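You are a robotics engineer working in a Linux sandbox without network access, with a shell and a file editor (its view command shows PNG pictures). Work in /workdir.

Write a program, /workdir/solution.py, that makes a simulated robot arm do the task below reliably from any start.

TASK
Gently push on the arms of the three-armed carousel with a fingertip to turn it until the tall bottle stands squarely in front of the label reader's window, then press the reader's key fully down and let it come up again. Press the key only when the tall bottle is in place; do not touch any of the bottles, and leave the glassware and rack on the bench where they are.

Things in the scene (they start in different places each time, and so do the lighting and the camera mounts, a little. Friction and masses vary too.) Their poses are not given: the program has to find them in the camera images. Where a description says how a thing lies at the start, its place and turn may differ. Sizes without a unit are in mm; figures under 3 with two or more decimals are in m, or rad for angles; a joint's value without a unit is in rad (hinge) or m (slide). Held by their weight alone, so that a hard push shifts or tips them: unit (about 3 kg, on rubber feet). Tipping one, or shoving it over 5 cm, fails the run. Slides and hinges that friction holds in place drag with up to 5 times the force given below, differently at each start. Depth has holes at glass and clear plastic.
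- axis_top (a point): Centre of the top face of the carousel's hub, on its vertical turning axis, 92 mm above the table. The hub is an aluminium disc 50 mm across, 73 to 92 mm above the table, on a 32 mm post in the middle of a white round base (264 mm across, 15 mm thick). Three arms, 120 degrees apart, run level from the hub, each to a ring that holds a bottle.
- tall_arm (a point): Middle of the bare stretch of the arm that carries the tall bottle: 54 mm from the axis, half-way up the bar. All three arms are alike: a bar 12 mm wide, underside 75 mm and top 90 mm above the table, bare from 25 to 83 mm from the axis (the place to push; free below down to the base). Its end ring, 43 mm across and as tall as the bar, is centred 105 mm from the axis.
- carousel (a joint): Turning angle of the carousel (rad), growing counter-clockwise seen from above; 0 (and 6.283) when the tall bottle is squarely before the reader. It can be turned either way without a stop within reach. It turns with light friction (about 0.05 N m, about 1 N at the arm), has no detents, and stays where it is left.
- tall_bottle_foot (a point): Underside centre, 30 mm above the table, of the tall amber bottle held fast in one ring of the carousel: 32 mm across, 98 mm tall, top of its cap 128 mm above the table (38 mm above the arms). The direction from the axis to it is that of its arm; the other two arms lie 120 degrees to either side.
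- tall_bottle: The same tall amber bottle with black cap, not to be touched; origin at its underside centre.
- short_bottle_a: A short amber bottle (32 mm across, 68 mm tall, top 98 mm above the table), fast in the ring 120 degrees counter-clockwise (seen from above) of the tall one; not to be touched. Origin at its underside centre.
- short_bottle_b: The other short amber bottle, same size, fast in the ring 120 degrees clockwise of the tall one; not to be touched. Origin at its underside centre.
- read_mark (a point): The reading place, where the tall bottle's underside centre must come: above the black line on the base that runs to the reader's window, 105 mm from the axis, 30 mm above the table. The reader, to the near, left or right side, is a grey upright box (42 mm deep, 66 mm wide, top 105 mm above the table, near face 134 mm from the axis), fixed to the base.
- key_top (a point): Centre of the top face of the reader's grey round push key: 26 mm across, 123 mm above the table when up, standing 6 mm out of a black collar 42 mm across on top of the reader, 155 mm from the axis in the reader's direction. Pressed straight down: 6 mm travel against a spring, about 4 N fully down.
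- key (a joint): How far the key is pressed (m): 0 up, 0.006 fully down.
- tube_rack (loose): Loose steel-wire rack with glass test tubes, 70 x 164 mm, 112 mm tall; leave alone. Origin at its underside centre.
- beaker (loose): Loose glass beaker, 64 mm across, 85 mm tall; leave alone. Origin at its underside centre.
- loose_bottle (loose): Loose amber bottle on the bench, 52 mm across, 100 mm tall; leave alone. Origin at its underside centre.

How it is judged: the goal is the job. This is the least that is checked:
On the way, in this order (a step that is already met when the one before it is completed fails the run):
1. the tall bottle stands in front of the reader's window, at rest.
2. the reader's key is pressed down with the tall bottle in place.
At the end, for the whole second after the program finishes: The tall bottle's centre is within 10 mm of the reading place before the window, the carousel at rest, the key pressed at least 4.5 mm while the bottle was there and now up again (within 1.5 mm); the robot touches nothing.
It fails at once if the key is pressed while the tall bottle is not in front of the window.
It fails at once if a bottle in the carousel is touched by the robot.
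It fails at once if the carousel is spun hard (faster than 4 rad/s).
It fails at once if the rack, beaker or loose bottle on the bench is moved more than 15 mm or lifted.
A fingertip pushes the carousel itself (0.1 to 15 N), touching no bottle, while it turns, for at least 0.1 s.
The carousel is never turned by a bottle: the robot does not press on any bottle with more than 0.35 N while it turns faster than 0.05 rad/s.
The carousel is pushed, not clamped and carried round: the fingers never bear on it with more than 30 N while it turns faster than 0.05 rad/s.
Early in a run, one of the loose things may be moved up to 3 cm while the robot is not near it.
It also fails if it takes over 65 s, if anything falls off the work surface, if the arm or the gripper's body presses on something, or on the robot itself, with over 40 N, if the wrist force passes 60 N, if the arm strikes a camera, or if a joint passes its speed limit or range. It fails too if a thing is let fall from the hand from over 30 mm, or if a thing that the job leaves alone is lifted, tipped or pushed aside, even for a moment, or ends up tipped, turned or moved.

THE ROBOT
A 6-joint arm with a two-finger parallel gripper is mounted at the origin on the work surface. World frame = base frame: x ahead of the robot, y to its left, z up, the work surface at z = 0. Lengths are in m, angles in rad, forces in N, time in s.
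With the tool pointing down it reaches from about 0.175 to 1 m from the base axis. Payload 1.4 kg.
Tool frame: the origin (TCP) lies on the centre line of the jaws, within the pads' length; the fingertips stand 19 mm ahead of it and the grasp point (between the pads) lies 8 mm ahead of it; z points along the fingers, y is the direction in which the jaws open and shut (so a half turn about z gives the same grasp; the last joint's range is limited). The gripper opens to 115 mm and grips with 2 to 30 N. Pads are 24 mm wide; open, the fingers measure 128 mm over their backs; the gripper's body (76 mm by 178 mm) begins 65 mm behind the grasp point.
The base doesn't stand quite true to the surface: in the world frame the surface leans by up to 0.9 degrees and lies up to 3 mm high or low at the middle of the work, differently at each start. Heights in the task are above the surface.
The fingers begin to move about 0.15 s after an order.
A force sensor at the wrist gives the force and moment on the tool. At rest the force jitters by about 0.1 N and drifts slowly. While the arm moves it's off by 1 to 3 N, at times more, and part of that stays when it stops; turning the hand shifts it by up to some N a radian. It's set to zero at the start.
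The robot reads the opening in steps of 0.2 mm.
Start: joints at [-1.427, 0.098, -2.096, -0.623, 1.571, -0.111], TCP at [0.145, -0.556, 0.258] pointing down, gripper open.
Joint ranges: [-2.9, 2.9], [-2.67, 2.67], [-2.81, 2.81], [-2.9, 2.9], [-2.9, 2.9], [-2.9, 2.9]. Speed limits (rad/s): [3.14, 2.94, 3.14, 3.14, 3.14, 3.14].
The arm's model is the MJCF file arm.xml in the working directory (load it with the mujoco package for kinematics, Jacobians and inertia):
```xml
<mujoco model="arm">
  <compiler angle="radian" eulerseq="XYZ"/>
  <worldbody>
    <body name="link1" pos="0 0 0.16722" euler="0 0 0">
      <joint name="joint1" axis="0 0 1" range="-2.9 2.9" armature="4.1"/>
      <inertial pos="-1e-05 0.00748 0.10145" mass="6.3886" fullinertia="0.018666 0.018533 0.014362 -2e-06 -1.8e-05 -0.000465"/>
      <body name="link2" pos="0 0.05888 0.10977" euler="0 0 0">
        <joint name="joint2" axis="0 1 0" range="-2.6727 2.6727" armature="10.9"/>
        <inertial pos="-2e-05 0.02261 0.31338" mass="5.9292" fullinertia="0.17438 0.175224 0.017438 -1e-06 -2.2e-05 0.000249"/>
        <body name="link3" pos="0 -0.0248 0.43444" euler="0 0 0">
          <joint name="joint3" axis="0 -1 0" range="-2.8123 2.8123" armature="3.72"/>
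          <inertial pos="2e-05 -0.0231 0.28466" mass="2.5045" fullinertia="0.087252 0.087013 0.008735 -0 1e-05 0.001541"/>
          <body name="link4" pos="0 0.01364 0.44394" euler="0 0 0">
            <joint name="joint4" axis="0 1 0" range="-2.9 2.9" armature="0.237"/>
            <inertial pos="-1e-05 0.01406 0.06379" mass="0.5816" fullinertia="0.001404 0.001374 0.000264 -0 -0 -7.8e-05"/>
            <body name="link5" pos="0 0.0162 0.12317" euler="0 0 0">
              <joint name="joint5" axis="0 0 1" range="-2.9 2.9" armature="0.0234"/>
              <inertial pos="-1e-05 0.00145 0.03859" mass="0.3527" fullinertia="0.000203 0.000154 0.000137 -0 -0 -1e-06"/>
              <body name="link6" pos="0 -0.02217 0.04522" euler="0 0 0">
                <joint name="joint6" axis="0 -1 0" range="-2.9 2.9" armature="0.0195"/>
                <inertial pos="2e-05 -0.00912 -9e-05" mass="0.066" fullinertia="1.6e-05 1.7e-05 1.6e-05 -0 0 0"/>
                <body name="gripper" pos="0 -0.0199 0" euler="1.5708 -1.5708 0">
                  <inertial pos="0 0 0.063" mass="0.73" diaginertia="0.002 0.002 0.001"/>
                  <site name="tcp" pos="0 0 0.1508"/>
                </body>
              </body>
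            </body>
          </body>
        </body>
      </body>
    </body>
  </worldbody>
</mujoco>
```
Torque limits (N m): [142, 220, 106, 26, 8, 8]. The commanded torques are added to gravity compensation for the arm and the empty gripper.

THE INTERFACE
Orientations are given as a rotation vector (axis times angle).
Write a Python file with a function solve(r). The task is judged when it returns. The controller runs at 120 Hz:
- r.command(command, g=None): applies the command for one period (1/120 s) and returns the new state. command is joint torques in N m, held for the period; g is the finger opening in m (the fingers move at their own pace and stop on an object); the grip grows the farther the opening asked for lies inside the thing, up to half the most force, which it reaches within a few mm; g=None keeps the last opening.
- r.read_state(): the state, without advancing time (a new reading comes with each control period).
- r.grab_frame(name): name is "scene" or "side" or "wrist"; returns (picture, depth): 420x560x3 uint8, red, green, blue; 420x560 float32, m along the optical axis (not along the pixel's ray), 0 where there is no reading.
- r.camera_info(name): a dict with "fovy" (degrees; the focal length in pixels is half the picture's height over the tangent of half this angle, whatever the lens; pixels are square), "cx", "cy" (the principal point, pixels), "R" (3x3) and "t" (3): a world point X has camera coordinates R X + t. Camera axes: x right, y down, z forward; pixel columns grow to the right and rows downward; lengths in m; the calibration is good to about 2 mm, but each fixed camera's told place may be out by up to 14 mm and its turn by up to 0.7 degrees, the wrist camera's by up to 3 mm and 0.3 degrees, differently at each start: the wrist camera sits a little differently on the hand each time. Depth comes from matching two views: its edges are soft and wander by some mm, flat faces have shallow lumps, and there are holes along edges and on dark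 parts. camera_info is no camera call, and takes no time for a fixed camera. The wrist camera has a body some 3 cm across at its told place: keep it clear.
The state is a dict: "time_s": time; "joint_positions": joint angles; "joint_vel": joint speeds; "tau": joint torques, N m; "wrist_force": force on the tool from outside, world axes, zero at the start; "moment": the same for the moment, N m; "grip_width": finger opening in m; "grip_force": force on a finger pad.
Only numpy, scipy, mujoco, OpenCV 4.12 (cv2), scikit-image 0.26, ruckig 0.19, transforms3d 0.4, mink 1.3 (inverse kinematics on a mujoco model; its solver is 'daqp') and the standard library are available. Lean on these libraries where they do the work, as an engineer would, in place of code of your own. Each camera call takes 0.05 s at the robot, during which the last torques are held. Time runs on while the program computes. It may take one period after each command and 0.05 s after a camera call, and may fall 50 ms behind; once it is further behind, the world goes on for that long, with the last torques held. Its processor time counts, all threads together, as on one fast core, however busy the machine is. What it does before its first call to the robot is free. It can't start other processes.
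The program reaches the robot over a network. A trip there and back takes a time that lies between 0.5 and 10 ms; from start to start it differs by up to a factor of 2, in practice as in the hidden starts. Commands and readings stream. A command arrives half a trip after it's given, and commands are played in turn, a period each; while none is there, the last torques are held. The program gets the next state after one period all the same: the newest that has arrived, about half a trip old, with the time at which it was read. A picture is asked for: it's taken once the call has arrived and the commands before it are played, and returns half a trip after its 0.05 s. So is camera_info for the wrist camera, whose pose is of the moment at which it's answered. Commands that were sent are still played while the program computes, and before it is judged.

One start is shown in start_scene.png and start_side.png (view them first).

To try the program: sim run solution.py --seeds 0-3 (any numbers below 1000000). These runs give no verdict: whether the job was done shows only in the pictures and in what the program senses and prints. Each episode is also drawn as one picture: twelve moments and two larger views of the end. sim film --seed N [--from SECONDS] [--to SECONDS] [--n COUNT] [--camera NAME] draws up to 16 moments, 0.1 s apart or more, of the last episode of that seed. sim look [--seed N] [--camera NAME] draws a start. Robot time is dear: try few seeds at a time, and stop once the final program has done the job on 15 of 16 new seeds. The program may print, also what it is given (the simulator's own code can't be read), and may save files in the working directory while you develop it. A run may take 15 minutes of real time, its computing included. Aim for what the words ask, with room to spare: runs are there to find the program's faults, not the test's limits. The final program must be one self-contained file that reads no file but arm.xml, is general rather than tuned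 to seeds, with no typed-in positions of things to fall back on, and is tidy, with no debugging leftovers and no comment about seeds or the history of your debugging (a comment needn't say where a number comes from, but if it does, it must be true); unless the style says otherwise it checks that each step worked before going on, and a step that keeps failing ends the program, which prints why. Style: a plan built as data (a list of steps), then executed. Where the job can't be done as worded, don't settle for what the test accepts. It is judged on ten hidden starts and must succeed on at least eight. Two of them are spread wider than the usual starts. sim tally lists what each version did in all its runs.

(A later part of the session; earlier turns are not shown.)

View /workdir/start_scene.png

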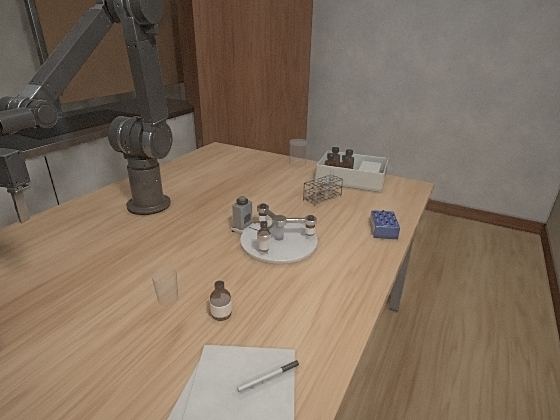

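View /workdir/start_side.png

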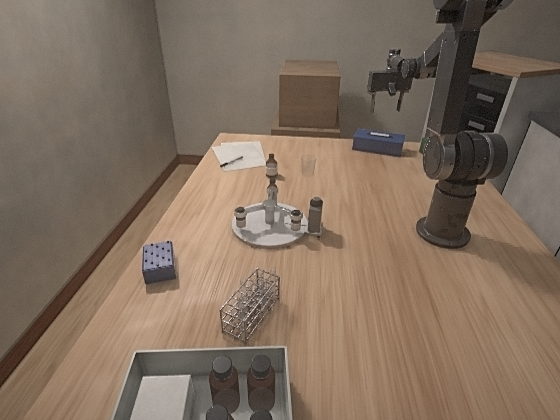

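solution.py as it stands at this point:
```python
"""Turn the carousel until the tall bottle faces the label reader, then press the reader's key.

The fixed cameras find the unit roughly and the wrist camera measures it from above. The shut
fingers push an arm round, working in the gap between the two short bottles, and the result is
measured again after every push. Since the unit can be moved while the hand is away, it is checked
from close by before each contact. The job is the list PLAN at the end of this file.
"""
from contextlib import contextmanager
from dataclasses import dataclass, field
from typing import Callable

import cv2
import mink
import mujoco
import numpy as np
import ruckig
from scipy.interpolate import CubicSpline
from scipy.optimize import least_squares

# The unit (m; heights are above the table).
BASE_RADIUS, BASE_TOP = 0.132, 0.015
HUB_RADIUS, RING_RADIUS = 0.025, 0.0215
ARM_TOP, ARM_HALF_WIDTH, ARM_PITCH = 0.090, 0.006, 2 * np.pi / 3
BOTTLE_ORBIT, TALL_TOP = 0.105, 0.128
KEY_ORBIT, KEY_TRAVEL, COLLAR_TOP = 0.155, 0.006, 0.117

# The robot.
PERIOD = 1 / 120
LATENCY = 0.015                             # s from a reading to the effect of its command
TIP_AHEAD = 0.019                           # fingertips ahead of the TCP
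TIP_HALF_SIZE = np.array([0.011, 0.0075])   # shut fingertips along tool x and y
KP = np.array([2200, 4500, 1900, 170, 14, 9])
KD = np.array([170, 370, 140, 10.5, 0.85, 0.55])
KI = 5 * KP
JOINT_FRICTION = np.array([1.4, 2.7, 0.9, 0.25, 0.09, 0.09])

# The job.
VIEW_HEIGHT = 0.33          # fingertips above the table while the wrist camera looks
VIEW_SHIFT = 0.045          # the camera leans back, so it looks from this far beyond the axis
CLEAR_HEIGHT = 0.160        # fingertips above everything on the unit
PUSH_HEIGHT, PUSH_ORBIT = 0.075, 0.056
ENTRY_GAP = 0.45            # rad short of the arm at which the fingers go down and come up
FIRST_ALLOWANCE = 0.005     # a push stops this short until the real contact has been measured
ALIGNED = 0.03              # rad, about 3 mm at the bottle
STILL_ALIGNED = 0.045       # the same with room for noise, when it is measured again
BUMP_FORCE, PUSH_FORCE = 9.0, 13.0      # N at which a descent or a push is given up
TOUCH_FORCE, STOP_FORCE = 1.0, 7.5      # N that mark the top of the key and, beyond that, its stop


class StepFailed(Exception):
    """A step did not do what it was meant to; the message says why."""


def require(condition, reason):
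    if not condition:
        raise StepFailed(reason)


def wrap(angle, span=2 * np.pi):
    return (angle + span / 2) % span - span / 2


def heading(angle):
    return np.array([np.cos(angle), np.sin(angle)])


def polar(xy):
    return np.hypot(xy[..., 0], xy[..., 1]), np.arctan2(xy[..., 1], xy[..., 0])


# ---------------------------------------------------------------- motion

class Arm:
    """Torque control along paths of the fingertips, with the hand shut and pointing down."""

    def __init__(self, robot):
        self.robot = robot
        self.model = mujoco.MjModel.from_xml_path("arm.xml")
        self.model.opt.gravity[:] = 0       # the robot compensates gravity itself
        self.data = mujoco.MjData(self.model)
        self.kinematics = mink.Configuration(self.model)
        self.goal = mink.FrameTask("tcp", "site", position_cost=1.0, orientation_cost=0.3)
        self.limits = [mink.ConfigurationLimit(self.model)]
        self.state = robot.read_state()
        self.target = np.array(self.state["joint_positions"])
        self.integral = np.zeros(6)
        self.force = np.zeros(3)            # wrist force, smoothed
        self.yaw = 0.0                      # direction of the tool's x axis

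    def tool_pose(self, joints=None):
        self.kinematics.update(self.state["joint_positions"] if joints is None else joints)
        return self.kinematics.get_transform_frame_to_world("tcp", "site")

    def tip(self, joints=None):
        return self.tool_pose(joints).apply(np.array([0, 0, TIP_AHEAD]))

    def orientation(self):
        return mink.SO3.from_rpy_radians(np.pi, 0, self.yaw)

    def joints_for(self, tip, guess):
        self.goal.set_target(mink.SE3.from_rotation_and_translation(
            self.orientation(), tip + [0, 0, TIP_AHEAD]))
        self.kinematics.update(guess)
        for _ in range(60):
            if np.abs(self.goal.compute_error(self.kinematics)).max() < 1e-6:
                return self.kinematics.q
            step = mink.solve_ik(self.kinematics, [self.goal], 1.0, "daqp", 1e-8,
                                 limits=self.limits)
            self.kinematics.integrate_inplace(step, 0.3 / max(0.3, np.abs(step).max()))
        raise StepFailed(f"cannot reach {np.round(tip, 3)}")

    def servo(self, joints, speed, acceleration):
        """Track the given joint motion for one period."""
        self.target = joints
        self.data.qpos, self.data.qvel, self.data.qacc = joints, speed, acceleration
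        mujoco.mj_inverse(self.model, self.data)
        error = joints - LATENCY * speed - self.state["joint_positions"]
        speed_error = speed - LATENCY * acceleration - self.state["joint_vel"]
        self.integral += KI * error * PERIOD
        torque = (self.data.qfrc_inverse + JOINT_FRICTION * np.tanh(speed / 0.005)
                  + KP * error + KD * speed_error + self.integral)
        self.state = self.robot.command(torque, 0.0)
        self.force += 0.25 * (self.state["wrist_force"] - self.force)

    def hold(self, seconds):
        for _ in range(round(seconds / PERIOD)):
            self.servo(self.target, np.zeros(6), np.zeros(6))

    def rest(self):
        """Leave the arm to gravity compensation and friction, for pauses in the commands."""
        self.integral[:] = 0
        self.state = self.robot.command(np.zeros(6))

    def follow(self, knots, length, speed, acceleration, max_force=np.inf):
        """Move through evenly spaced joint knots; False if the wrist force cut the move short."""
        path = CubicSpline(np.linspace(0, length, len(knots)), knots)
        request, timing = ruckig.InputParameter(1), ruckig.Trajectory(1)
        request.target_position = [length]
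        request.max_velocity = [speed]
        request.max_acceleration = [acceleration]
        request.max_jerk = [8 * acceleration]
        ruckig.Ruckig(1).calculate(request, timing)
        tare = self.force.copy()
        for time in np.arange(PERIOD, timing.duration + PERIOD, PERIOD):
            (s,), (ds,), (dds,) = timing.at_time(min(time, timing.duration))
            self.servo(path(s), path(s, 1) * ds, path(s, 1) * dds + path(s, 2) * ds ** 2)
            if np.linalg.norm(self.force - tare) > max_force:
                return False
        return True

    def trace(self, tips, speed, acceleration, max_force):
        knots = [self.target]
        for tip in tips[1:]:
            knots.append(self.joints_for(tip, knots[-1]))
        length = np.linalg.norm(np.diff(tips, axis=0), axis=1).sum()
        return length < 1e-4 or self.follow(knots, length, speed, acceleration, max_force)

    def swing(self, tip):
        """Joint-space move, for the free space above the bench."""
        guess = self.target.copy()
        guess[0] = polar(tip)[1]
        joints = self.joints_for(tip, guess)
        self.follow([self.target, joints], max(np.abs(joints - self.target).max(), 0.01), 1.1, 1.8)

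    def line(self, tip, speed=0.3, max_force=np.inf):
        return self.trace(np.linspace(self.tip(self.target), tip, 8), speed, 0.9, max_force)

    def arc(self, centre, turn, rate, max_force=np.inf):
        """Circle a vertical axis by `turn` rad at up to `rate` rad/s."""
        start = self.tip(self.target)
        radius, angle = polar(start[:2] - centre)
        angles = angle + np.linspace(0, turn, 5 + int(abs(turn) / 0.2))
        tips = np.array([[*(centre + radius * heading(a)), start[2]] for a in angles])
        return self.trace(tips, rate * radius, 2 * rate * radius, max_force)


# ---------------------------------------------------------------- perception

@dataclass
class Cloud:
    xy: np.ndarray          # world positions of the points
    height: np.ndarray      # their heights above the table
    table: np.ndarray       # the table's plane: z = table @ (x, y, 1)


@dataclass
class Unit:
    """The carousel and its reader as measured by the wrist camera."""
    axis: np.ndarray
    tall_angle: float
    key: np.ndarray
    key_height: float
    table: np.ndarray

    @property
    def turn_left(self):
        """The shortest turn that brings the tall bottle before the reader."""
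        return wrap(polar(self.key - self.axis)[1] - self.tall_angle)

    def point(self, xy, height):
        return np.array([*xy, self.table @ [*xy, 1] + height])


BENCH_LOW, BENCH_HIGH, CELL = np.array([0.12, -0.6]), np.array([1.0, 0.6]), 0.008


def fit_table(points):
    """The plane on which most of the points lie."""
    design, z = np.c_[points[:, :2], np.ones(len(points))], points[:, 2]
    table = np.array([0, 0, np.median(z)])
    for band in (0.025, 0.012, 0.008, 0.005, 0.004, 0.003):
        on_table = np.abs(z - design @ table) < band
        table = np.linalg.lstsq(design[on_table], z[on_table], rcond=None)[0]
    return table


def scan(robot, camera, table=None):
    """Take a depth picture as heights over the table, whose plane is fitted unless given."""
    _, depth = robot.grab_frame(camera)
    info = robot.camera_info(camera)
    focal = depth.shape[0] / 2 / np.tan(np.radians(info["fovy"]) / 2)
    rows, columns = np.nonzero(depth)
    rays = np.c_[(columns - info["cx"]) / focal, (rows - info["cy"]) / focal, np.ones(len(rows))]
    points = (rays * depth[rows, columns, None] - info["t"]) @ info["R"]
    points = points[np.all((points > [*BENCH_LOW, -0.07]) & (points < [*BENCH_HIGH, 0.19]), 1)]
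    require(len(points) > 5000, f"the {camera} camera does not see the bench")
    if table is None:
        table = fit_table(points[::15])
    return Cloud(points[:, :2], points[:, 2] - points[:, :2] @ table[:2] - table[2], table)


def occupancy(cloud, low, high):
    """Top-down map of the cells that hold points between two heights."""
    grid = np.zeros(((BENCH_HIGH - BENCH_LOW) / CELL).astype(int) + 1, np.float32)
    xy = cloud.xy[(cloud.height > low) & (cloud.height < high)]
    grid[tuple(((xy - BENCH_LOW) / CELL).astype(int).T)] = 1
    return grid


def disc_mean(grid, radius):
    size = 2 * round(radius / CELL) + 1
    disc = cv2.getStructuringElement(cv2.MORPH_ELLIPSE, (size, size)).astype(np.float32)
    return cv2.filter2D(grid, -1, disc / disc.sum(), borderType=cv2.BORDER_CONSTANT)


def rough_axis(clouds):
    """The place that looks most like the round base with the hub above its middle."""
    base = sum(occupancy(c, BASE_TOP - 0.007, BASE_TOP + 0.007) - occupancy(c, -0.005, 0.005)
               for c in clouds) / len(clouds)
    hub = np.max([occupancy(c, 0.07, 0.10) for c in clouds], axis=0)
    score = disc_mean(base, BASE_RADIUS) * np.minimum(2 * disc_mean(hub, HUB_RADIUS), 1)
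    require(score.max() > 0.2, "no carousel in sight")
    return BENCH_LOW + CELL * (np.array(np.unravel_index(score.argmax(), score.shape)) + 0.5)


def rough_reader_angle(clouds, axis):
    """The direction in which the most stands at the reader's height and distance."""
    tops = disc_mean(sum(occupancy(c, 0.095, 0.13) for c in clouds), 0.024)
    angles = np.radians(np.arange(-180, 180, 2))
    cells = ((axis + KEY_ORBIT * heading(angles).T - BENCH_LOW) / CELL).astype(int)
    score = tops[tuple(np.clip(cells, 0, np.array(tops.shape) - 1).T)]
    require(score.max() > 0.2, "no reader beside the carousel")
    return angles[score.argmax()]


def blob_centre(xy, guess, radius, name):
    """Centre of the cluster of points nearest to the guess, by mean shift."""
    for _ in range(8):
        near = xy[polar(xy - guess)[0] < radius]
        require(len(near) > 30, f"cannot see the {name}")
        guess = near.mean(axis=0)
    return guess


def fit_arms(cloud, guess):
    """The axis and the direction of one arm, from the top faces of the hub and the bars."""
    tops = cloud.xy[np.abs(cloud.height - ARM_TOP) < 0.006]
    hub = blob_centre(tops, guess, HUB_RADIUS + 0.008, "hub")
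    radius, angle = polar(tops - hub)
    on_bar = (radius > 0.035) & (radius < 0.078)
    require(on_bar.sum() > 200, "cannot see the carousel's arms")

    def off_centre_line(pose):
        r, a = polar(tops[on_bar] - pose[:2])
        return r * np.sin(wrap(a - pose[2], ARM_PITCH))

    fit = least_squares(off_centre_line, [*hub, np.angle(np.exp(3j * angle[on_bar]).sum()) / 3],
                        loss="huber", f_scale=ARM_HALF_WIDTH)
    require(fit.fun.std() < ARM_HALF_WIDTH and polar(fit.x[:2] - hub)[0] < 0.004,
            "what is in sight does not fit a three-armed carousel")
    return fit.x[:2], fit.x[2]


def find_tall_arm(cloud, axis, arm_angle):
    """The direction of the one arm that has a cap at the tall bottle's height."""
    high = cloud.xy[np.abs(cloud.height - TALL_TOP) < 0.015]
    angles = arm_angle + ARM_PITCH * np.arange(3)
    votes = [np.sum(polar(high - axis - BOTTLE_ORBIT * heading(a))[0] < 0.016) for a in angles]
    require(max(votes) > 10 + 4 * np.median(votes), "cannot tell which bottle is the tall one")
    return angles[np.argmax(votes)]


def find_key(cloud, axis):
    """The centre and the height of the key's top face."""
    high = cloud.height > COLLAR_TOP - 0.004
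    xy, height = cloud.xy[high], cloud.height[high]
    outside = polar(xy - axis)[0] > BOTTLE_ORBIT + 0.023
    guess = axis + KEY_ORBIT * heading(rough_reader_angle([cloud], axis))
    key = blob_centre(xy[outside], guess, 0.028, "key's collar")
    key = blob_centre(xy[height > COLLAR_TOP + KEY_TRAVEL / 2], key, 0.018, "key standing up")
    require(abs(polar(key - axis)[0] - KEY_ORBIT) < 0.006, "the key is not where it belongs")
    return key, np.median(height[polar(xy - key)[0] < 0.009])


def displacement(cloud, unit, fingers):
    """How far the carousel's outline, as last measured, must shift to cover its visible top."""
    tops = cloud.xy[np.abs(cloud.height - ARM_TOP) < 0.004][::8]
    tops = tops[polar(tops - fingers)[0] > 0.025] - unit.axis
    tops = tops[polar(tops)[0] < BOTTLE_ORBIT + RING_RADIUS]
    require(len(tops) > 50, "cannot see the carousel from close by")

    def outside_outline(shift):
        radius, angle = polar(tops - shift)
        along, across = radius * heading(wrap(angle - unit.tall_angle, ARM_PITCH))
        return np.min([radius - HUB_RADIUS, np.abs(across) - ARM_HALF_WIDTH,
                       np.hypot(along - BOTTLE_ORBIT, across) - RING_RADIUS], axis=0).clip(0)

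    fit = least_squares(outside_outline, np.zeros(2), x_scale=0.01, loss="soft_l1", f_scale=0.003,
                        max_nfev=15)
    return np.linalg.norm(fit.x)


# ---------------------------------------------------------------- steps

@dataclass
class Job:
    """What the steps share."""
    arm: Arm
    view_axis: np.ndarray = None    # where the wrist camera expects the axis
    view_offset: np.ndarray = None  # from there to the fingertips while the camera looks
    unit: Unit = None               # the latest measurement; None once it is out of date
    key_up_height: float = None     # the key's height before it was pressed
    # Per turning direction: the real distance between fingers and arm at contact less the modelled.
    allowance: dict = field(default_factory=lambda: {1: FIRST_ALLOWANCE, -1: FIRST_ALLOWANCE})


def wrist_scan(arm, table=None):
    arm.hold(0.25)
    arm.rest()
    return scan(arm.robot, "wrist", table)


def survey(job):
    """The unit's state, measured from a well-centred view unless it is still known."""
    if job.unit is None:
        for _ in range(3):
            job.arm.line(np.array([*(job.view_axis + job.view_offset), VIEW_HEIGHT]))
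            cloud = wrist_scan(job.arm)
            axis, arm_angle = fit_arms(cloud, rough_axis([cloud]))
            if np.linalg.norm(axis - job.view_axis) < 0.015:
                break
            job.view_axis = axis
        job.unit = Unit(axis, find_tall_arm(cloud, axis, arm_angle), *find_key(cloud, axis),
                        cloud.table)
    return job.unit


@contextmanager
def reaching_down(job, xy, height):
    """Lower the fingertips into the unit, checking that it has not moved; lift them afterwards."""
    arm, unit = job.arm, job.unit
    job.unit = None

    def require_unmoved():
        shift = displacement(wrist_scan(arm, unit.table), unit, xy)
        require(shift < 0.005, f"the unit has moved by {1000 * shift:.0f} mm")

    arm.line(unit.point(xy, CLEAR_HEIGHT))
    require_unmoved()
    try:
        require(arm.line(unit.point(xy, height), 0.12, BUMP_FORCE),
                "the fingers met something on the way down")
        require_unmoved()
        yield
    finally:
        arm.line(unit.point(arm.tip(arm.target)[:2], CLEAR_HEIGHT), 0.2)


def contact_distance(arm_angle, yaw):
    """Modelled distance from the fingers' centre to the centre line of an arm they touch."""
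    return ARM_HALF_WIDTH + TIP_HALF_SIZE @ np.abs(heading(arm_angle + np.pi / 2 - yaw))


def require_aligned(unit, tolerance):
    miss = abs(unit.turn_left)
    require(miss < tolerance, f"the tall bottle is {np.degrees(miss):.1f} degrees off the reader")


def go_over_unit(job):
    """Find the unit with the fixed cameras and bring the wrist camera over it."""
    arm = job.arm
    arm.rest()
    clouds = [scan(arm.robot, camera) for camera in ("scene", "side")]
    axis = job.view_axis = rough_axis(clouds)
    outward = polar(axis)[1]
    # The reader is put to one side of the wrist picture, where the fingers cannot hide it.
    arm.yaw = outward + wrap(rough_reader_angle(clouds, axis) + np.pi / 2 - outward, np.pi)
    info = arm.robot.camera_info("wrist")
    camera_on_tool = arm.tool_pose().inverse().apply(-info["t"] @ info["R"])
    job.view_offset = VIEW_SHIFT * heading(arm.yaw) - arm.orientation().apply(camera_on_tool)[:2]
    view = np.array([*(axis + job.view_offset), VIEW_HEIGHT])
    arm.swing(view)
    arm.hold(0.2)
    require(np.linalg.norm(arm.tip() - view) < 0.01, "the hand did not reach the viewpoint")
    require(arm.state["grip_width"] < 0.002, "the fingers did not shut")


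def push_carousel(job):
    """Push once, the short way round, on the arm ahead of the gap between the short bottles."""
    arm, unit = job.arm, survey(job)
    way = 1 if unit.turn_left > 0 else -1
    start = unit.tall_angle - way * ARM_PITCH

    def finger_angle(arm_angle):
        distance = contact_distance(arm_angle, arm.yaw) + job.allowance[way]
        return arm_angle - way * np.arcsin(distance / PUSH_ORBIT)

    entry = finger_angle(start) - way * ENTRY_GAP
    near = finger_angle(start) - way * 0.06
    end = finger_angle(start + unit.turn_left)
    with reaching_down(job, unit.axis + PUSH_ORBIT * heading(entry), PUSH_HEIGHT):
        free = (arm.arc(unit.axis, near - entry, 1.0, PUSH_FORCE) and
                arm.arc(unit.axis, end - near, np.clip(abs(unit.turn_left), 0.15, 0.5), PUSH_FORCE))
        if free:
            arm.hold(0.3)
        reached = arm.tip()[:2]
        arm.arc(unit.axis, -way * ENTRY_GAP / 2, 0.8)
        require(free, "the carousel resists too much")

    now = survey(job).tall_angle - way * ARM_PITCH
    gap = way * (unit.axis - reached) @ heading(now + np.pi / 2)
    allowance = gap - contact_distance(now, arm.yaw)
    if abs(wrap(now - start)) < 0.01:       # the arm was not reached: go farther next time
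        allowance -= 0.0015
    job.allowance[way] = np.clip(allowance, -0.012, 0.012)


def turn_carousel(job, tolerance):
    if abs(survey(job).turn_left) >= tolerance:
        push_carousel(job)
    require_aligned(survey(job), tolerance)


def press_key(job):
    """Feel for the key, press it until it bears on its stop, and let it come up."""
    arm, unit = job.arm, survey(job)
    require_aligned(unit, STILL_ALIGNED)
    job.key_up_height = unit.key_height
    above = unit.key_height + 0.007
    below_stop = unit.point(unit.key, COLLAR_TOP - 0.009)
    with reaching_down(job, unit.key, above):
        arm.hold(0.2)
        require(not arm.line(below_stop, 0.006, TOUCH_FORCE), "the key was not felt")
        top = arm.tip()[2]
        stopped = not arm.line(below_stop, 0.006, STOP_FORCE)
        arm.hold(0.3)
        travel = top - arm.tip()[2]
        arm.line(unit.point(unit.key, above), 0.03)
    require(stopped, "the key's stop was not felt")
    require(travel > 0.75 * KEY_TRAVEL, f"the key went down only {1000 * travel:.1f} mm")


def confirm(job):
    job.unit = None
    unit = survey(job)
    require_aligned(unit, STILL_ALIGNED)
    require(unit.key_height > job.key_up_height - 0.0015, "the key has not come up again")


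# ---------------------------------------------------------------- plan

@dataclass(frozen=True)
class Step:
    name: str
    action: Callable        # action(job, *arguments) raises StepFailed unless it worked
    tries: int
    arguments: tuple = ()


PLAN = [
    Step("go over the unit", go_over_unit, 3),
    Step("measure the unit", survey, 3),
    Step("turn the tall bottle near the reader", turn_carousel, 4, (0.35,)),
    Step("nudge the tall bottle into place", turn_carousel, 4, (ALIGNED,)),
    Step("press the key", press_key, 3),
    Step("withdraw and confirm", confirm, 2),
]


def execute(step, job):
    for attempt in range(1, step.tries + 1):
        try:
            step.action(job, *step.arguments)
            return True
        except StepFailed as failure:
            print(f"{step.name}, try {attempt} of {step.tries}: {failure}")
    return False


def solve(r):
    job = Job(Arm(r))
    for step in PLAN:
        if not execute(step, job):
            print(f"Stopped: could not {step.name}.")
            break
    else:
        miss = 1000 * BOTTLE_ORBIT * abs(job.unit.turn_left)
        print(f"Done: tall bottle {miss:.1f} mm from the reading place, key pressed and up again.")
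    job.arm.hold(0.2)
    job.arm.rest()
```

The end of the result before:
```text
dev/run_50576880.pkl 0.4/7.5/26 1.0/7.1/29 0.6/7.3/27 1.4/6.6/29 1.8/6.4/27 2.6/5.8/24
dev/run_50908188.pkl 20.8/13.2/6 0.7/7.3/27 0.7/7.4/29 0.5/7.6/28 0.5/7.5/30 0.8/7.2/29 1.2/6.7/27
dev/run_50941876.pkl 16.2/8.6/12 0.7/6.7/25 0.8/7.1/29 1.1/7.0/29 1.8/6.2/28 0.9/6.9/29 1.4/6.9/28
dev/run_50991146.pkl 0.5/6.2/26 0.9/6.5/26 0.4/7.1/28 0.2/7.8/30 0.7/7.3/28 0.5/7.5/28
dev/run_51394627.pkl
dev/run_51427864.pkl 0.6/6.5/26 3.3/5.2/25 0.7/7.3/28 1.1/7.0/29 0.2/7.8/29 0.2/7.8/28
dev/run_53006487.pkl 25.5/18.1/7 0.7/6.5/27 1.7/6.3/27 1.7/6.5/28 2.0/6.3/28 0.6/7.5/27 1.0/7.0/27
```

```bash
cd /workdir; python - <<'E'
s=open('solution.py').read()
s=s.replace("require(shift < 0.005,","require(shift < UNMOVED,")
s=s.replace("BUMP_FORCE, PUSH_FORCE = 9","UNMOVED = 0.007             # largest difference between two views of a unit that has stayed put\nBUMP_FORCE, PUSH_FORCE = 9")
open('solution.py','w').write(s)
E
grep -n UNMOVED solution.py; sim run solution.py --seeds 100-107
```

```text
46:UNMOVED = 0.007             # largest difference between two views of a unit that has stayed put
377:        require(shift < UNMOVED, f"the unit has moved by {1000 * shift:.0f} mm")
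seed 100: ran (33.82 s)
  peaks (forces smoothed over 0.04 s; joint_speed as a share of its limit): {'wrist_N': 12.28, 'joint_speed': 0.35}
  printed:
    turn the tall bottle near the reader, try 1 of 4: the unit has moved by 21 mm
    Done: tall bottle 0.6 mm from the reading place, key pressed and up again.
seed 101: ran (36.63 s)
  peaks (forces smoothed over 0.04 s; joint_speed as a share of its limit): {'wrist_N': 14.1, 'joint_speed': 0.35}
  printed:
    turn the tall bottle near the reader, try 1 of 4: the unit has moved by 24 mm
    Done: tall bottle 1.9 mm from the reading place, key pressed and up again.
seed 102: ran (32.95 s)
  peaks (forces smoothed over 0.04 s; joint_speed as a share of its limit): {'wrist_N': 14.17, 'joint_speed': 0.35}
  printed:
    Done: tall bottle 0.9 mm from the reading place, key pressed and up again.
seed 103: ran (31.2 s)
  peaks (forces smoothed over 0.04 s; joint_speed as a share of its limit): {'wrist_N': 13.92, 'joint_speed': 0.35}
  printed:
    Done: tall bottle 0.1 mm from the reading place, key pressed and up again.
seed 104: ran (37.0 s)
  peaks (forces smoothed over 0.04 s; joint_speed as a share of its limit): {'wrist_N': 12.59, 'joint_speed': 0.35}
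  printed:
    turn the tall bottle near the reader, try 1 of 4: the unit has moved by 19 mm
    Done: tall bottle 0.9 mm from the reading place, key pressed and up again.
seed 105: ran (34.68 s)
  peaks (forces smoothed over 0.04 s; joint_speed as a share of its limit): {'wrist_N': 14.72, 'joint_speed': 0.35}
  printed:
    Done: tall bottle 1.9 mm from the reading place, key pressed and up again.
seed 106: ran (31.06 s)
  peaks (forces smoothed over 0.04 s; joint_speed as a share of its limit): {'wrist_N': 14.5, 'joint_speed': 0.35}
  printed:
    Done: tall bottle 0.2 mm from the reading place, key pressed and up again.
seed 107: ran (38.21 s)
  peaks (forces smoothed over 0.04 s; joint_speed as a share of its limit): {'wrist_N': 14.41, 'joint_speed': 0.35}
  printed:
    turn the tall bottle near the reader, try 1 of 4: the unit has moved by 27 mm
    Done: tall bottle 1.0 mm from the reading place, key pressed and up again.
seed 100 drawn, picture: /workdir/pics/film_35_100.png
seed 101 drawn, picture: /workdir/pics/film_35_101.png
seed 102 drawn, picture: /workdir/pics/film_35_102.png
seed 103 drawn, picture: /workdir/pics/film_35_103.png
seed 104 drawn, picture: /workdir/pics/film_35_104.png
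seed 105 drawn, picture: /workdir/pics/film_35_105.png
seed 106 drawn, picture: /workdir/pics/film_35_106.png
seed 107 drawn, picture: /workdir/pics/film_35_107.png
8 run
```

```bash
cd /workdir; sim film --seed 107 --from 7 --to 35 --n 16 --camera wrist; sim run solution.py --seeds 108-115 | grep -v printed; ls pics | tail -20
```

View /workdir/pics/film_35_107.png

```text
picture: /workdir/pics/part_1_107.png
seed 108: ran (32.49 s)
  peaks (forces smoothed over 0.04 s; joint_speed as a share of its limit): {'wrist_N': 14.47, 'joint_speed': 0.35}
    Done: tall bottle 1.0 mm from the reading place, key pressed and up again.
seed 109: ran (38.06 s)
  peaks (forces smoothed over 0.04 s; joint_speed as a share of its limit): {'wrist_N': 14.53, 'joint_speed': 0.35}
    turn the tall bottle near the reader, try 1 of 4: the unit has moved by 15 mm
    Done: tall bottle 1.2 mm from the reading place, key pressed and up again.
seed 110: ran (36.18 s)
  peaks (forces smoothed over 0.04 s; joint_speed as a share of its limit): {'wrist_N': 13.81, 'joint_speed': 0.35}
    turn the tall bottle near the reader, try 1 of 4: the unit has moved by 26 mm
    Done: tall bottle 0.2 mm from the reading place, key pressed and up again.
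seed 111: ran (35.79 s, 0.05 s of it while the program computed)
  peaks (forces smoothed over 0.04 s; joint_speed as a share of its limit): {'wrist_N': 13.77, 'joint_speed': 0.35}
    turn the tall bottle near the reader, try 1 of 4: the unit has moved by 30 mm
    Done: tall bottle 1.1 mm from the reading place, key pressed and up again.
seed 112: ran (34.61 s)
  peaks (forces smoothed over 0.04 s; joint_speed as a share of its limit): {'wrist_N': 12.86, 'joint_speed': 0.35}
    turn the tall bottle near the reader, try 1 of 4: the unit has moved by 15 mm
    Done: tall bottle 0.4 mm from the reading place, key pressed and up again.
seed 113: ran (37.61 s)
  peaks (forces smoothed over 0.04 s; joint_speed as a share of its limit): {'wrist_N': 13.0, 'joint_speed': 0.35}
    turn the tall bottle near the reader, try 1 of 4: the unit has moved by 17 mm
    Done: tall bottle 0.7 mm from the reading place, key pressed and up again.
seed 114: ran (36.83 s)
  peaks (forces smoothed over 0.04 s; joint_speed as a share of its limit): {'wrist_N': 13.84, 'joint_speed': 0.35}
    turn the tall bottle near the reader, try 1 of 4: the unit has moved by 30 mm
    Done: tall bottle 0.7 mm from the reading place, key pressed and up again.
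seed 115: ran (31.01 s)
  peaks (forces smoothed over 0.04 s; joint_speed as a share of its limit): {'wrist_N': 13.56, 'joint_speed': 0.35}
    Done: tall bottle 3.1 mm from the reading place, key pressed and up again.
seed 108 drawn, picture: /workdir/pics/film_43_108.png
seed 109 drawn, picture: /workdir/pics/film_43_109.png
seed 110 drawn, picture: /workdir/pics/film_43_110.png
seed 111 drawn, picture: /workdir/pics/film_43_111.png
seed 112 drawn, picture: /workdir/pics/film_43_112.png
seed 113 drawn, picture: /workdir/pics/film_43_113.png
seed 114 drawn, picture: /workdir/pics/film_43_114.png
seed 115 drawn, picture: /workdir/pics/film_43_115.png
8 run
film_35_102.png
film_35_103.png
film_35_104.png
film_35_105.png
film_35_106.png
film_35_107.png
film_43_108.png
film_43_109.png
film_43_110.png
film_43_111.png
film_43_112.png
film_43_113.png
film_43_114.png
film_43_115.png
look_1.png
look_2.png
look_3.png
look_4.png
part_0_0.png
part_1_107.png
```

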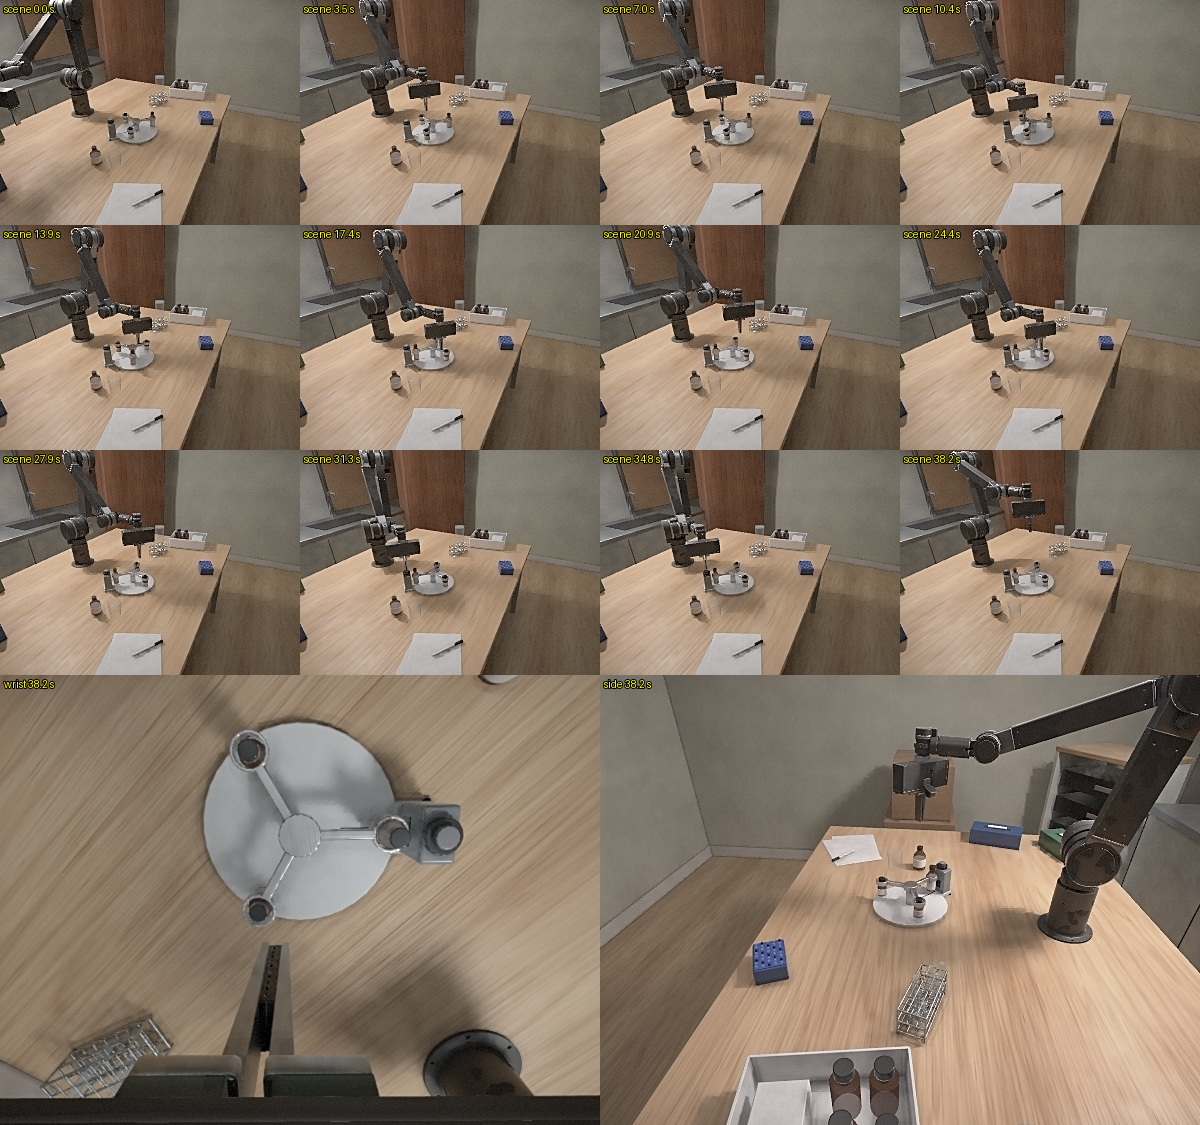

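```bash
cd /workdir; python - <<'E'
import cv2,glob,numpy as np
T=[cv2.imread(glob.glob(f'pics/film_*_{s}.png')[0])[690:950,110:490] for s in range(100,116)]
cv2.imwrite('dev/a.png',np.vstack([np.hstack(T[i:i+4]) for i in range(0,16,4)]))
E
sim tally | tail -30; sed -n '1,50p;335,520p' solution.py
```

View /workdir/dev/a.png

View /workdir/pics/part_1_107.png

```text
version 1, dev/probe.py: 1 runs, on seeds 0; peak wrist force 1 N, highest fall 0 mm, largest shift of a thing to be left alone 0 mm
version 2, dev/cap.py: 16 runs, on seeds 0-15; peak wrist force 0 N, highest fall 0 mm, largest shift of a thing to be left alone 0 mm
version 3, dev/dbg.py: 2 runs, on seeds 0-1; peak wrist force 13 N, highest fall 0 mm, largest shift of a thing to be left alone 0 mm
version 4, dev/dbg.py: 5 runs, on seeds 0,2-3,6,12; peak wrist force 14 N, highest fall 0 mm, largest shift of a thing to be left alone 0 mm
version 5, dev/dbg.py: 3 runs, on seeds 2-3,15; peak wrist force 13 N, highest fall 0 mm, largest shift of a thing to be left alone 0 mm
version 6, solution.py as it stands: 16 runs, on seeds 100-115; peak wrist force 15 N, highest fall 0 mm, largest shift of a thing to be left alone 0 mm
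"""Turn the carousel until the tall bottle faces the label reader, then press the reader's key.

The fixed cameras find the unit roughly and the wrist camera measures it from above. The shut
fingers push an arm round, working in the gap between the two short bottles, and the result is
measured again after every push. Since the unit can be moved while the hand is away, it is checked
from close by before each contact. The job is the list PLAN at the end of this file.
"""
from contextlib import contextmanager
from dataclasses import dataclass, field
from typing import Callable

import cv2
import mink
import mujoco
import numpy as np
import ruckig
from scipy.interpolate import CubicSpline
from scipy.optimize import least_squares

# The unit (m; heights are above the table).
BASE_RADIUS, BASE_TOP = 0.132, 0.015
HUB_RADIUS, RING_RADIUS = 0.025, 0.0215
ARM_TOP, ARM_HALF_WIDTH, ARM_PITCH = 0.090, 0.006, 2 * np.pi / 3
BOTTLE_ORBIT, TALL_TOP = 0.105, 0.128
KEY_ORBIT, KEY_TRAVEL, COLLAR_TOP = 0.155, 0.006, 0.117

# The robot.
PERIOD = 1 / 120
LATENCY = 0.015                             # s from a reading to the effect of its command
TIP_AHEAD = 0.019                           # fingertips ahead of the TCP
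TIP_HALF_SIZE = np.array([0.011, 0.0075])   # shut fingertips along tool x and y
KP = np.array([2200, 4500, 1900, 170, 14, 9])
KD = np.array([170, 370, 140, 10.5, 0.85, 0.55])
KI = 5 * KP
JOINT_FRICTION = np.array([1.4, 2.7, 0.9, 0.25, 0.09, 0.09])

# The job.
VIEW_HEIGHT = 0.33          # fingertips above the table while the wrist camera looks
VIEW_SHIFT = 0.045          # the camera leans back, so it looks from this far beyond the axis
CLEAR_HEIGHT = 0.160        # fingertips above everything on the unit
PUSH_HEIGHT, PUSH_ORBIT = 0.075, 0.056
ENTRY_GAP = 0.45            # rad short of the arm at which the fingers go down and come up
FIRST_ALLOWANCE = 0.005     # a push stops this short until the real contact has been measured
ALIGNED = 0.03              # rad, about 3 mm at the bottle
STILL_ALIGNED = 0.045       # the same with room for noise, when it is measured again
UNMOVED = 0.007             # largest difference between two views of a unit that has stayed put
BUMP_FORCE, PUSH_FORCE = 9.0, 13.0      # N at which a descent or a push is given up
TOUCH_FORCE, STOP_FORCE = 1.0, 7.5      # N that mark the top of the key and, beyond that, its stop



@dataclass
class Job:
    """What the steps share."""
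    arm: Arm
    view_axis: np.ndarray = None    # where the wrist camera expects the axis
    view_offset: np.ndarray = None  # from there to the fingertips while the camera looks
    unit: Unit = None               # the latest measurement; None once it is out of date
    key_up_height: float = None     # the key's height before it was pressed
    # Per turning direction: the real distance between fingers and arm at contact less the modelled.
    allowance: dict = field(default_factory=lambda: {1: FIRST_ALLOWANCE, -1: FIRST_ALLOWANCE})


def wrist_scan(arm, table=None):
    arm.hold(0.25)
    arm.rest()
    return scan(arm.robot, "wrist", table)


def survey(job):
    """The unit's state, measured from a well-centred view unless it is still known."""
    if job.unit is None:
        for _ in range(3):
            job.arm.line(np.array([*(job.view_axis + job.view_offset), VIEW_HEIGHT]))
            cloud = wrist_scan(job.arm)
            axis, arm_angle = fit_arms(cloud, rough_axis([cloud]))
            if np.linalg.norm(axis - job.view_axis) < 0.015:
                break
            job.view_axis = axis
        job.unit = Unit(axis, find_tall_arm(cloud, axis, arm_angle), *find_key(cloud, axis),
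                        cloud.table)
    return job.unit


@contextmanager
def reaching_down(job, xy, height):
    """Lower the fingertips into the unit, checking that it has not moved; lift them afterwards."""
    arm, unit = job.arm, job.unit
    job.unit = None

    def require_unmoved():
        shift = displacement(wrist_scan(arm, unit.table), unit, xy)
        require(shift < UNMOVED, f"the unit has moved by {1000 * shift:.0f} mm")

    arm.line(unit.point(xy, CLEAR_HEIGHT))
    require_unmoved()
    try:
        require(arm.line(unit.point(xy, height), 0.12, BUMP_FORCE),
                "the fingers met something on the way down")
        require_unmoved()
        yield
    finally:
        arm.line(unit.point(arm.tip(arm.target)[:2], CLEAR_HEIGHT), 0.2)


def contact_distance(arm_angle, yaw):
    """Modelled distance from the fingers' centre to the centre line of an arm they touch."""
    return ARM_HALF_WIDTH + TIP_HALF_SIZE @ np.abs(heading(arm_angle + np.pi / 2 - yaw))


def require_aligned(unit, tolerance):
    miss = abs(unit.turn_left)
    require(miss < tolerance, f"the tall bottle is {np.degrees(miss):.1f} degrees off the reader")


def go_over_unit(job):
    """Find the unit with the fixed cameras and bring the wrist camera over it."""
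    arm = job.arm
    arm.rest()
    clouds = [scan(arm.robot, camera) for camera in ("scene", "side")]
    axis = job.view_axis = rough_axis(clouds)
    outward = polar(axis)[1]
    # The reader is put to one side of the wrist picture, where the fingers cannot hide it.
    arm.yaw = outward + wrap(rough_reader_angle(clouds, axis) + np.pi / 2 - outward, np.pi)
    info = arm.robot.camera_info("wrist")
    camera_on_tool = arm.tool_pose().inverse().apply(-info["t"] @ info["R"])
    job.view_offset = VIEW_SHIFT * heading(arm.yaw) - arm.orientation().apply(camera_on_tool)[:2]
    view = np.array([*(axis + job.view_offset), VIEW_HEIGHT])
    arm.swing(view)
    arm.hold(0.2)
    require(np.linalg.norm(arm.tip() - view) < 0.01, "the hand did not reach the viewpoint")
    require(arm.state["grip_width"] < 0.002, "the fingers did not shut")


def push_carousel(job):
    """Push once, the short way round, on the arm ahead of the gap between the short bottles."""
    arm, unit = job.arm, survey(job)
    way = 1 if unit.turn_left > 0 else -1
    start = unit.tall_angle - way * ARM_PITCH

    def finger_angle(arm_angle):
        distance = contact_distance(arm_angle, arm.yaw) + job.allowance[way]
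        return arm_angle - way * np.arcsin(distance / PUSH_ORBIT)

    entry = finger_angle(start) - way * ENTRY_GAP
    near = finger_angle(start) - way * 0.06
    end = finger_angle(start + unit.turn_left)
    with reaching_down(job, unit.axis + PUSH_ORBIT * heading(entry), PUSH_HEIGHT):
        free = (arm.arc(unit.axis, near - entry, 1.0, PUSH_FORCE) and
                arm.arc(unit.axis, end - near, np.clip(abs(unit.turn_left), 0.15, 0.5), PUSH_FORCE))
        if free:
            arm.hold(0.3)
        reached = arm.tip()[:2]
        arm.arc(unit.axis, -way * ENTRY_GAP / 2, 0.8)
        require(free, "the carousel resists too much")

    now = survey(job).tall_angle - way * ARM_PITCH
    gap = way * (unit.axis - reached) @ heading(now + np.pi / 2)
    allowance = gap - contact_distance(now, arm.yaw)
    if abs(wrap(now - start)) < 0.01:       # the arm was not reached: go farther next time
        allowance -= 0.0015
    job.allowance[way] = np.clip(allowance, -0.012, 0.012)


def turn_carousel(job, tolerance):
    if abs(survey(job).turn_left) >= tolerance:
        push_carousel(job)
    require_aligned(survey(job), tolerance)


def press_key(job):
    """Feel for the key, press it until it bears on its stop, and let it come up."""
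    arm, unit = job.arm, survey(job)
    require_aligned(unit, STILL_ALIGNED)
    job.key_up_height = unit.key_height
    above = unit.key_height + 0.007
    below_stop = unit.point(unit.key, COLLAR_TOP - 0.009)
    with reaching_down(job, unit.key, above):
        arm.hold(0.2)
        require(not arm.line(below_stop, 0.006, TOUCH_FORCE), "the key was not felt")
        top = arm.tip()[2]
        stopped = not arm.line(below_stop, 0.006, STOP_FORCE)
        arm.hold(0.3)
        travel = top - arm.tip()[2]
        arm.line(unit.point(unit.key, above), 0.03)
    require(stopped, "the key's stop was not felt")
    require(travel > 0.75 * KEY_TRAVEL, f"the key went down only {1000 * travel:.1f} mm")


def confirm(job):
    job.unit = None
    unit = survey(job)
    require_aligned(unit, STILL_ALIGNED)
    require(unit.key_height > job.key_up_height - 0.0015, "the key has not come up again")


# ---------------------------------------------------------------- plan

@dataclass(frozen=True)
class Step:
    name: str
    action: Callable        # action(job, *arguments) raises StepFailed unless it worked
    tries: int
    arguments: tuple = ()


PLAN = [
    Step("go over the unit", go_over_unit, 3),
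    Step("measure the unit", survey, 3),
    Step("turn the tall bottle near the reader", turn_carousel, 4, (0.35,)),
    Step("nudge the tall bottle into place", turn_carousel, 4, (ALIGNED,)),
    Step("press the key", press_key, 3),
    Step("withdraw and confirm", confirm, 2),
]


def execute(step, job):
    for attempt in range(1, step.tries + 1):
        try:
            step.action(job, *step.arguments)
            return True
        except StepFailed as failure:
            print(f"{step.name}, try {attempt} of {step.tries}: {failure}")
    return False


def solve(r):
    job = Job(Arm(r))
    for step in PLAN:
        if not execute(step, job):
            print(f"Stopped: could not {step.name}.")
            break
    else:
        miss = 1000 * BOTTLE_ORBIT * abs(job.unit.turn_left)
        print(f"Done: tall bottle {miss:.1f} mm from the reading place, key pressed and up again.")
    job.arm.hold(0.2)
```

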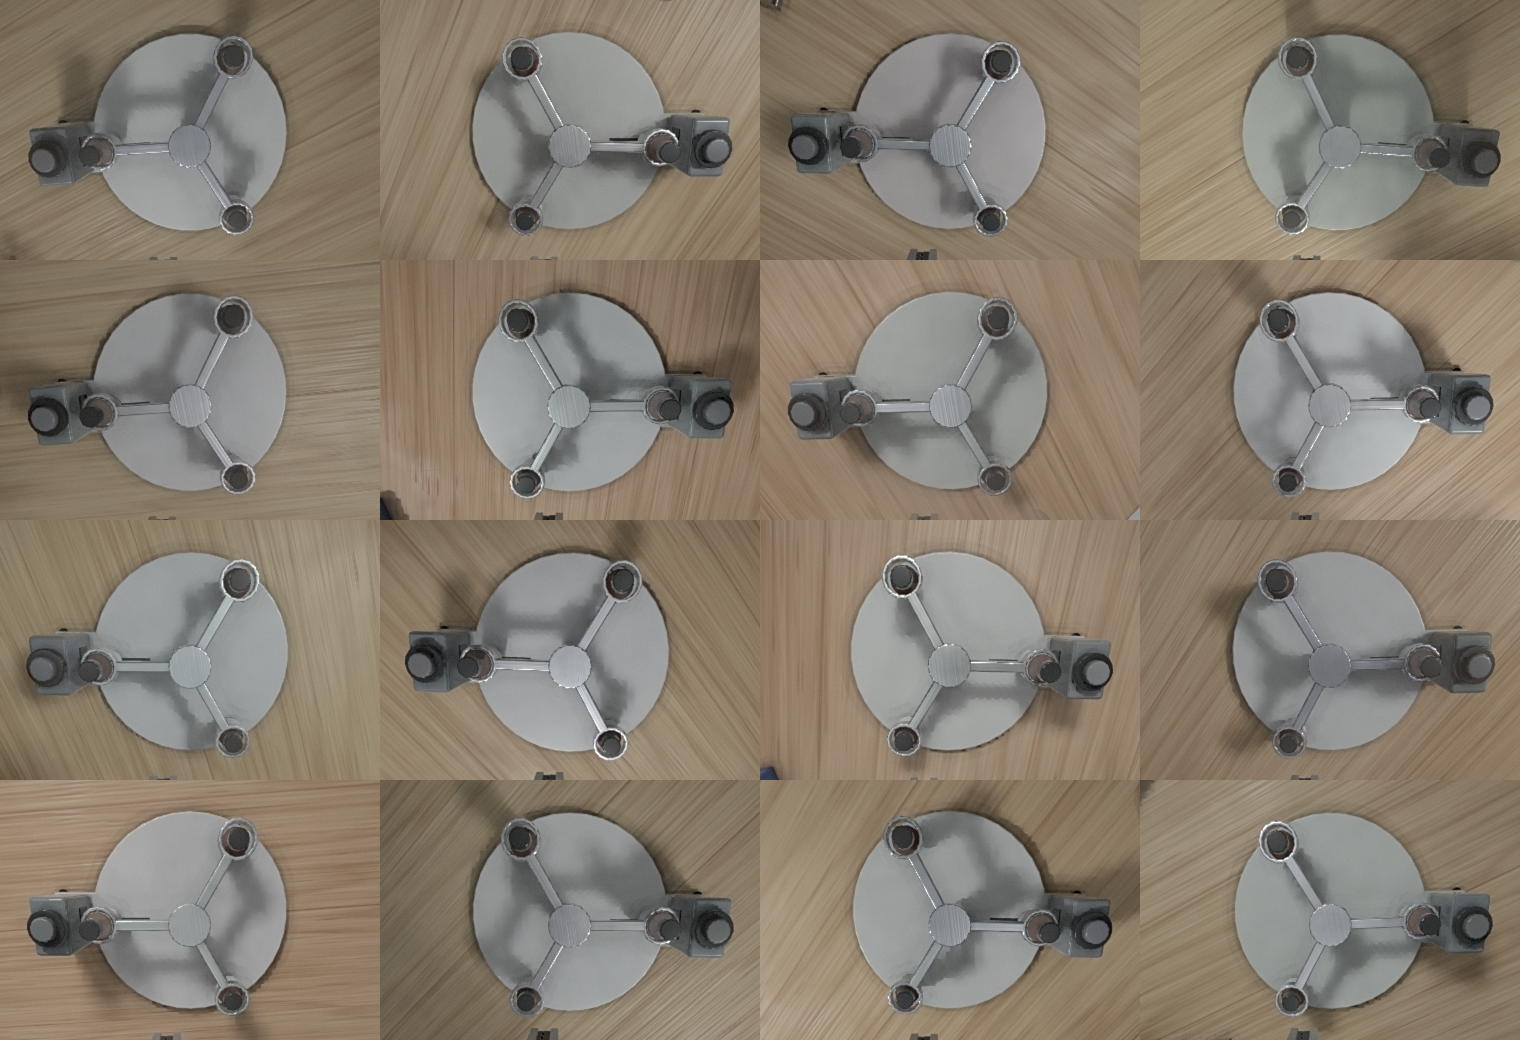

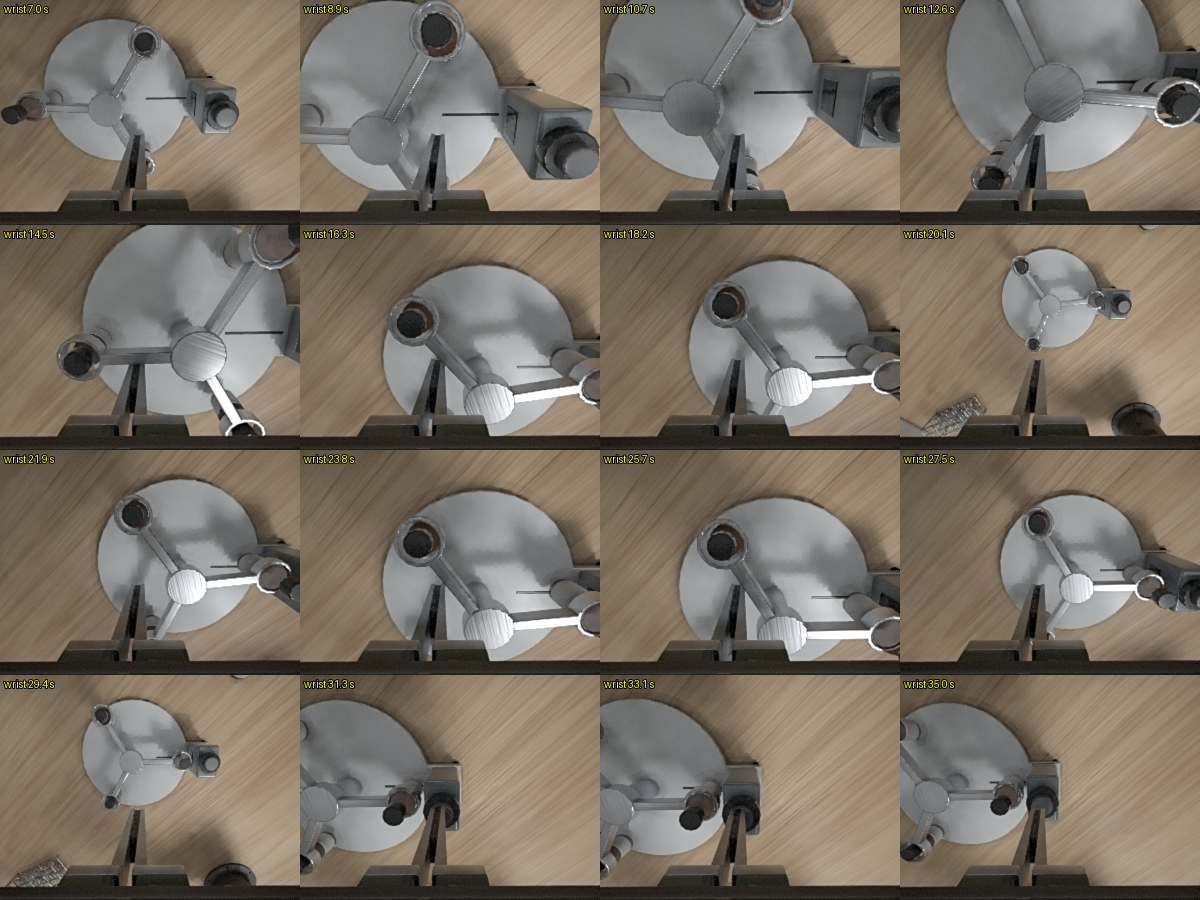

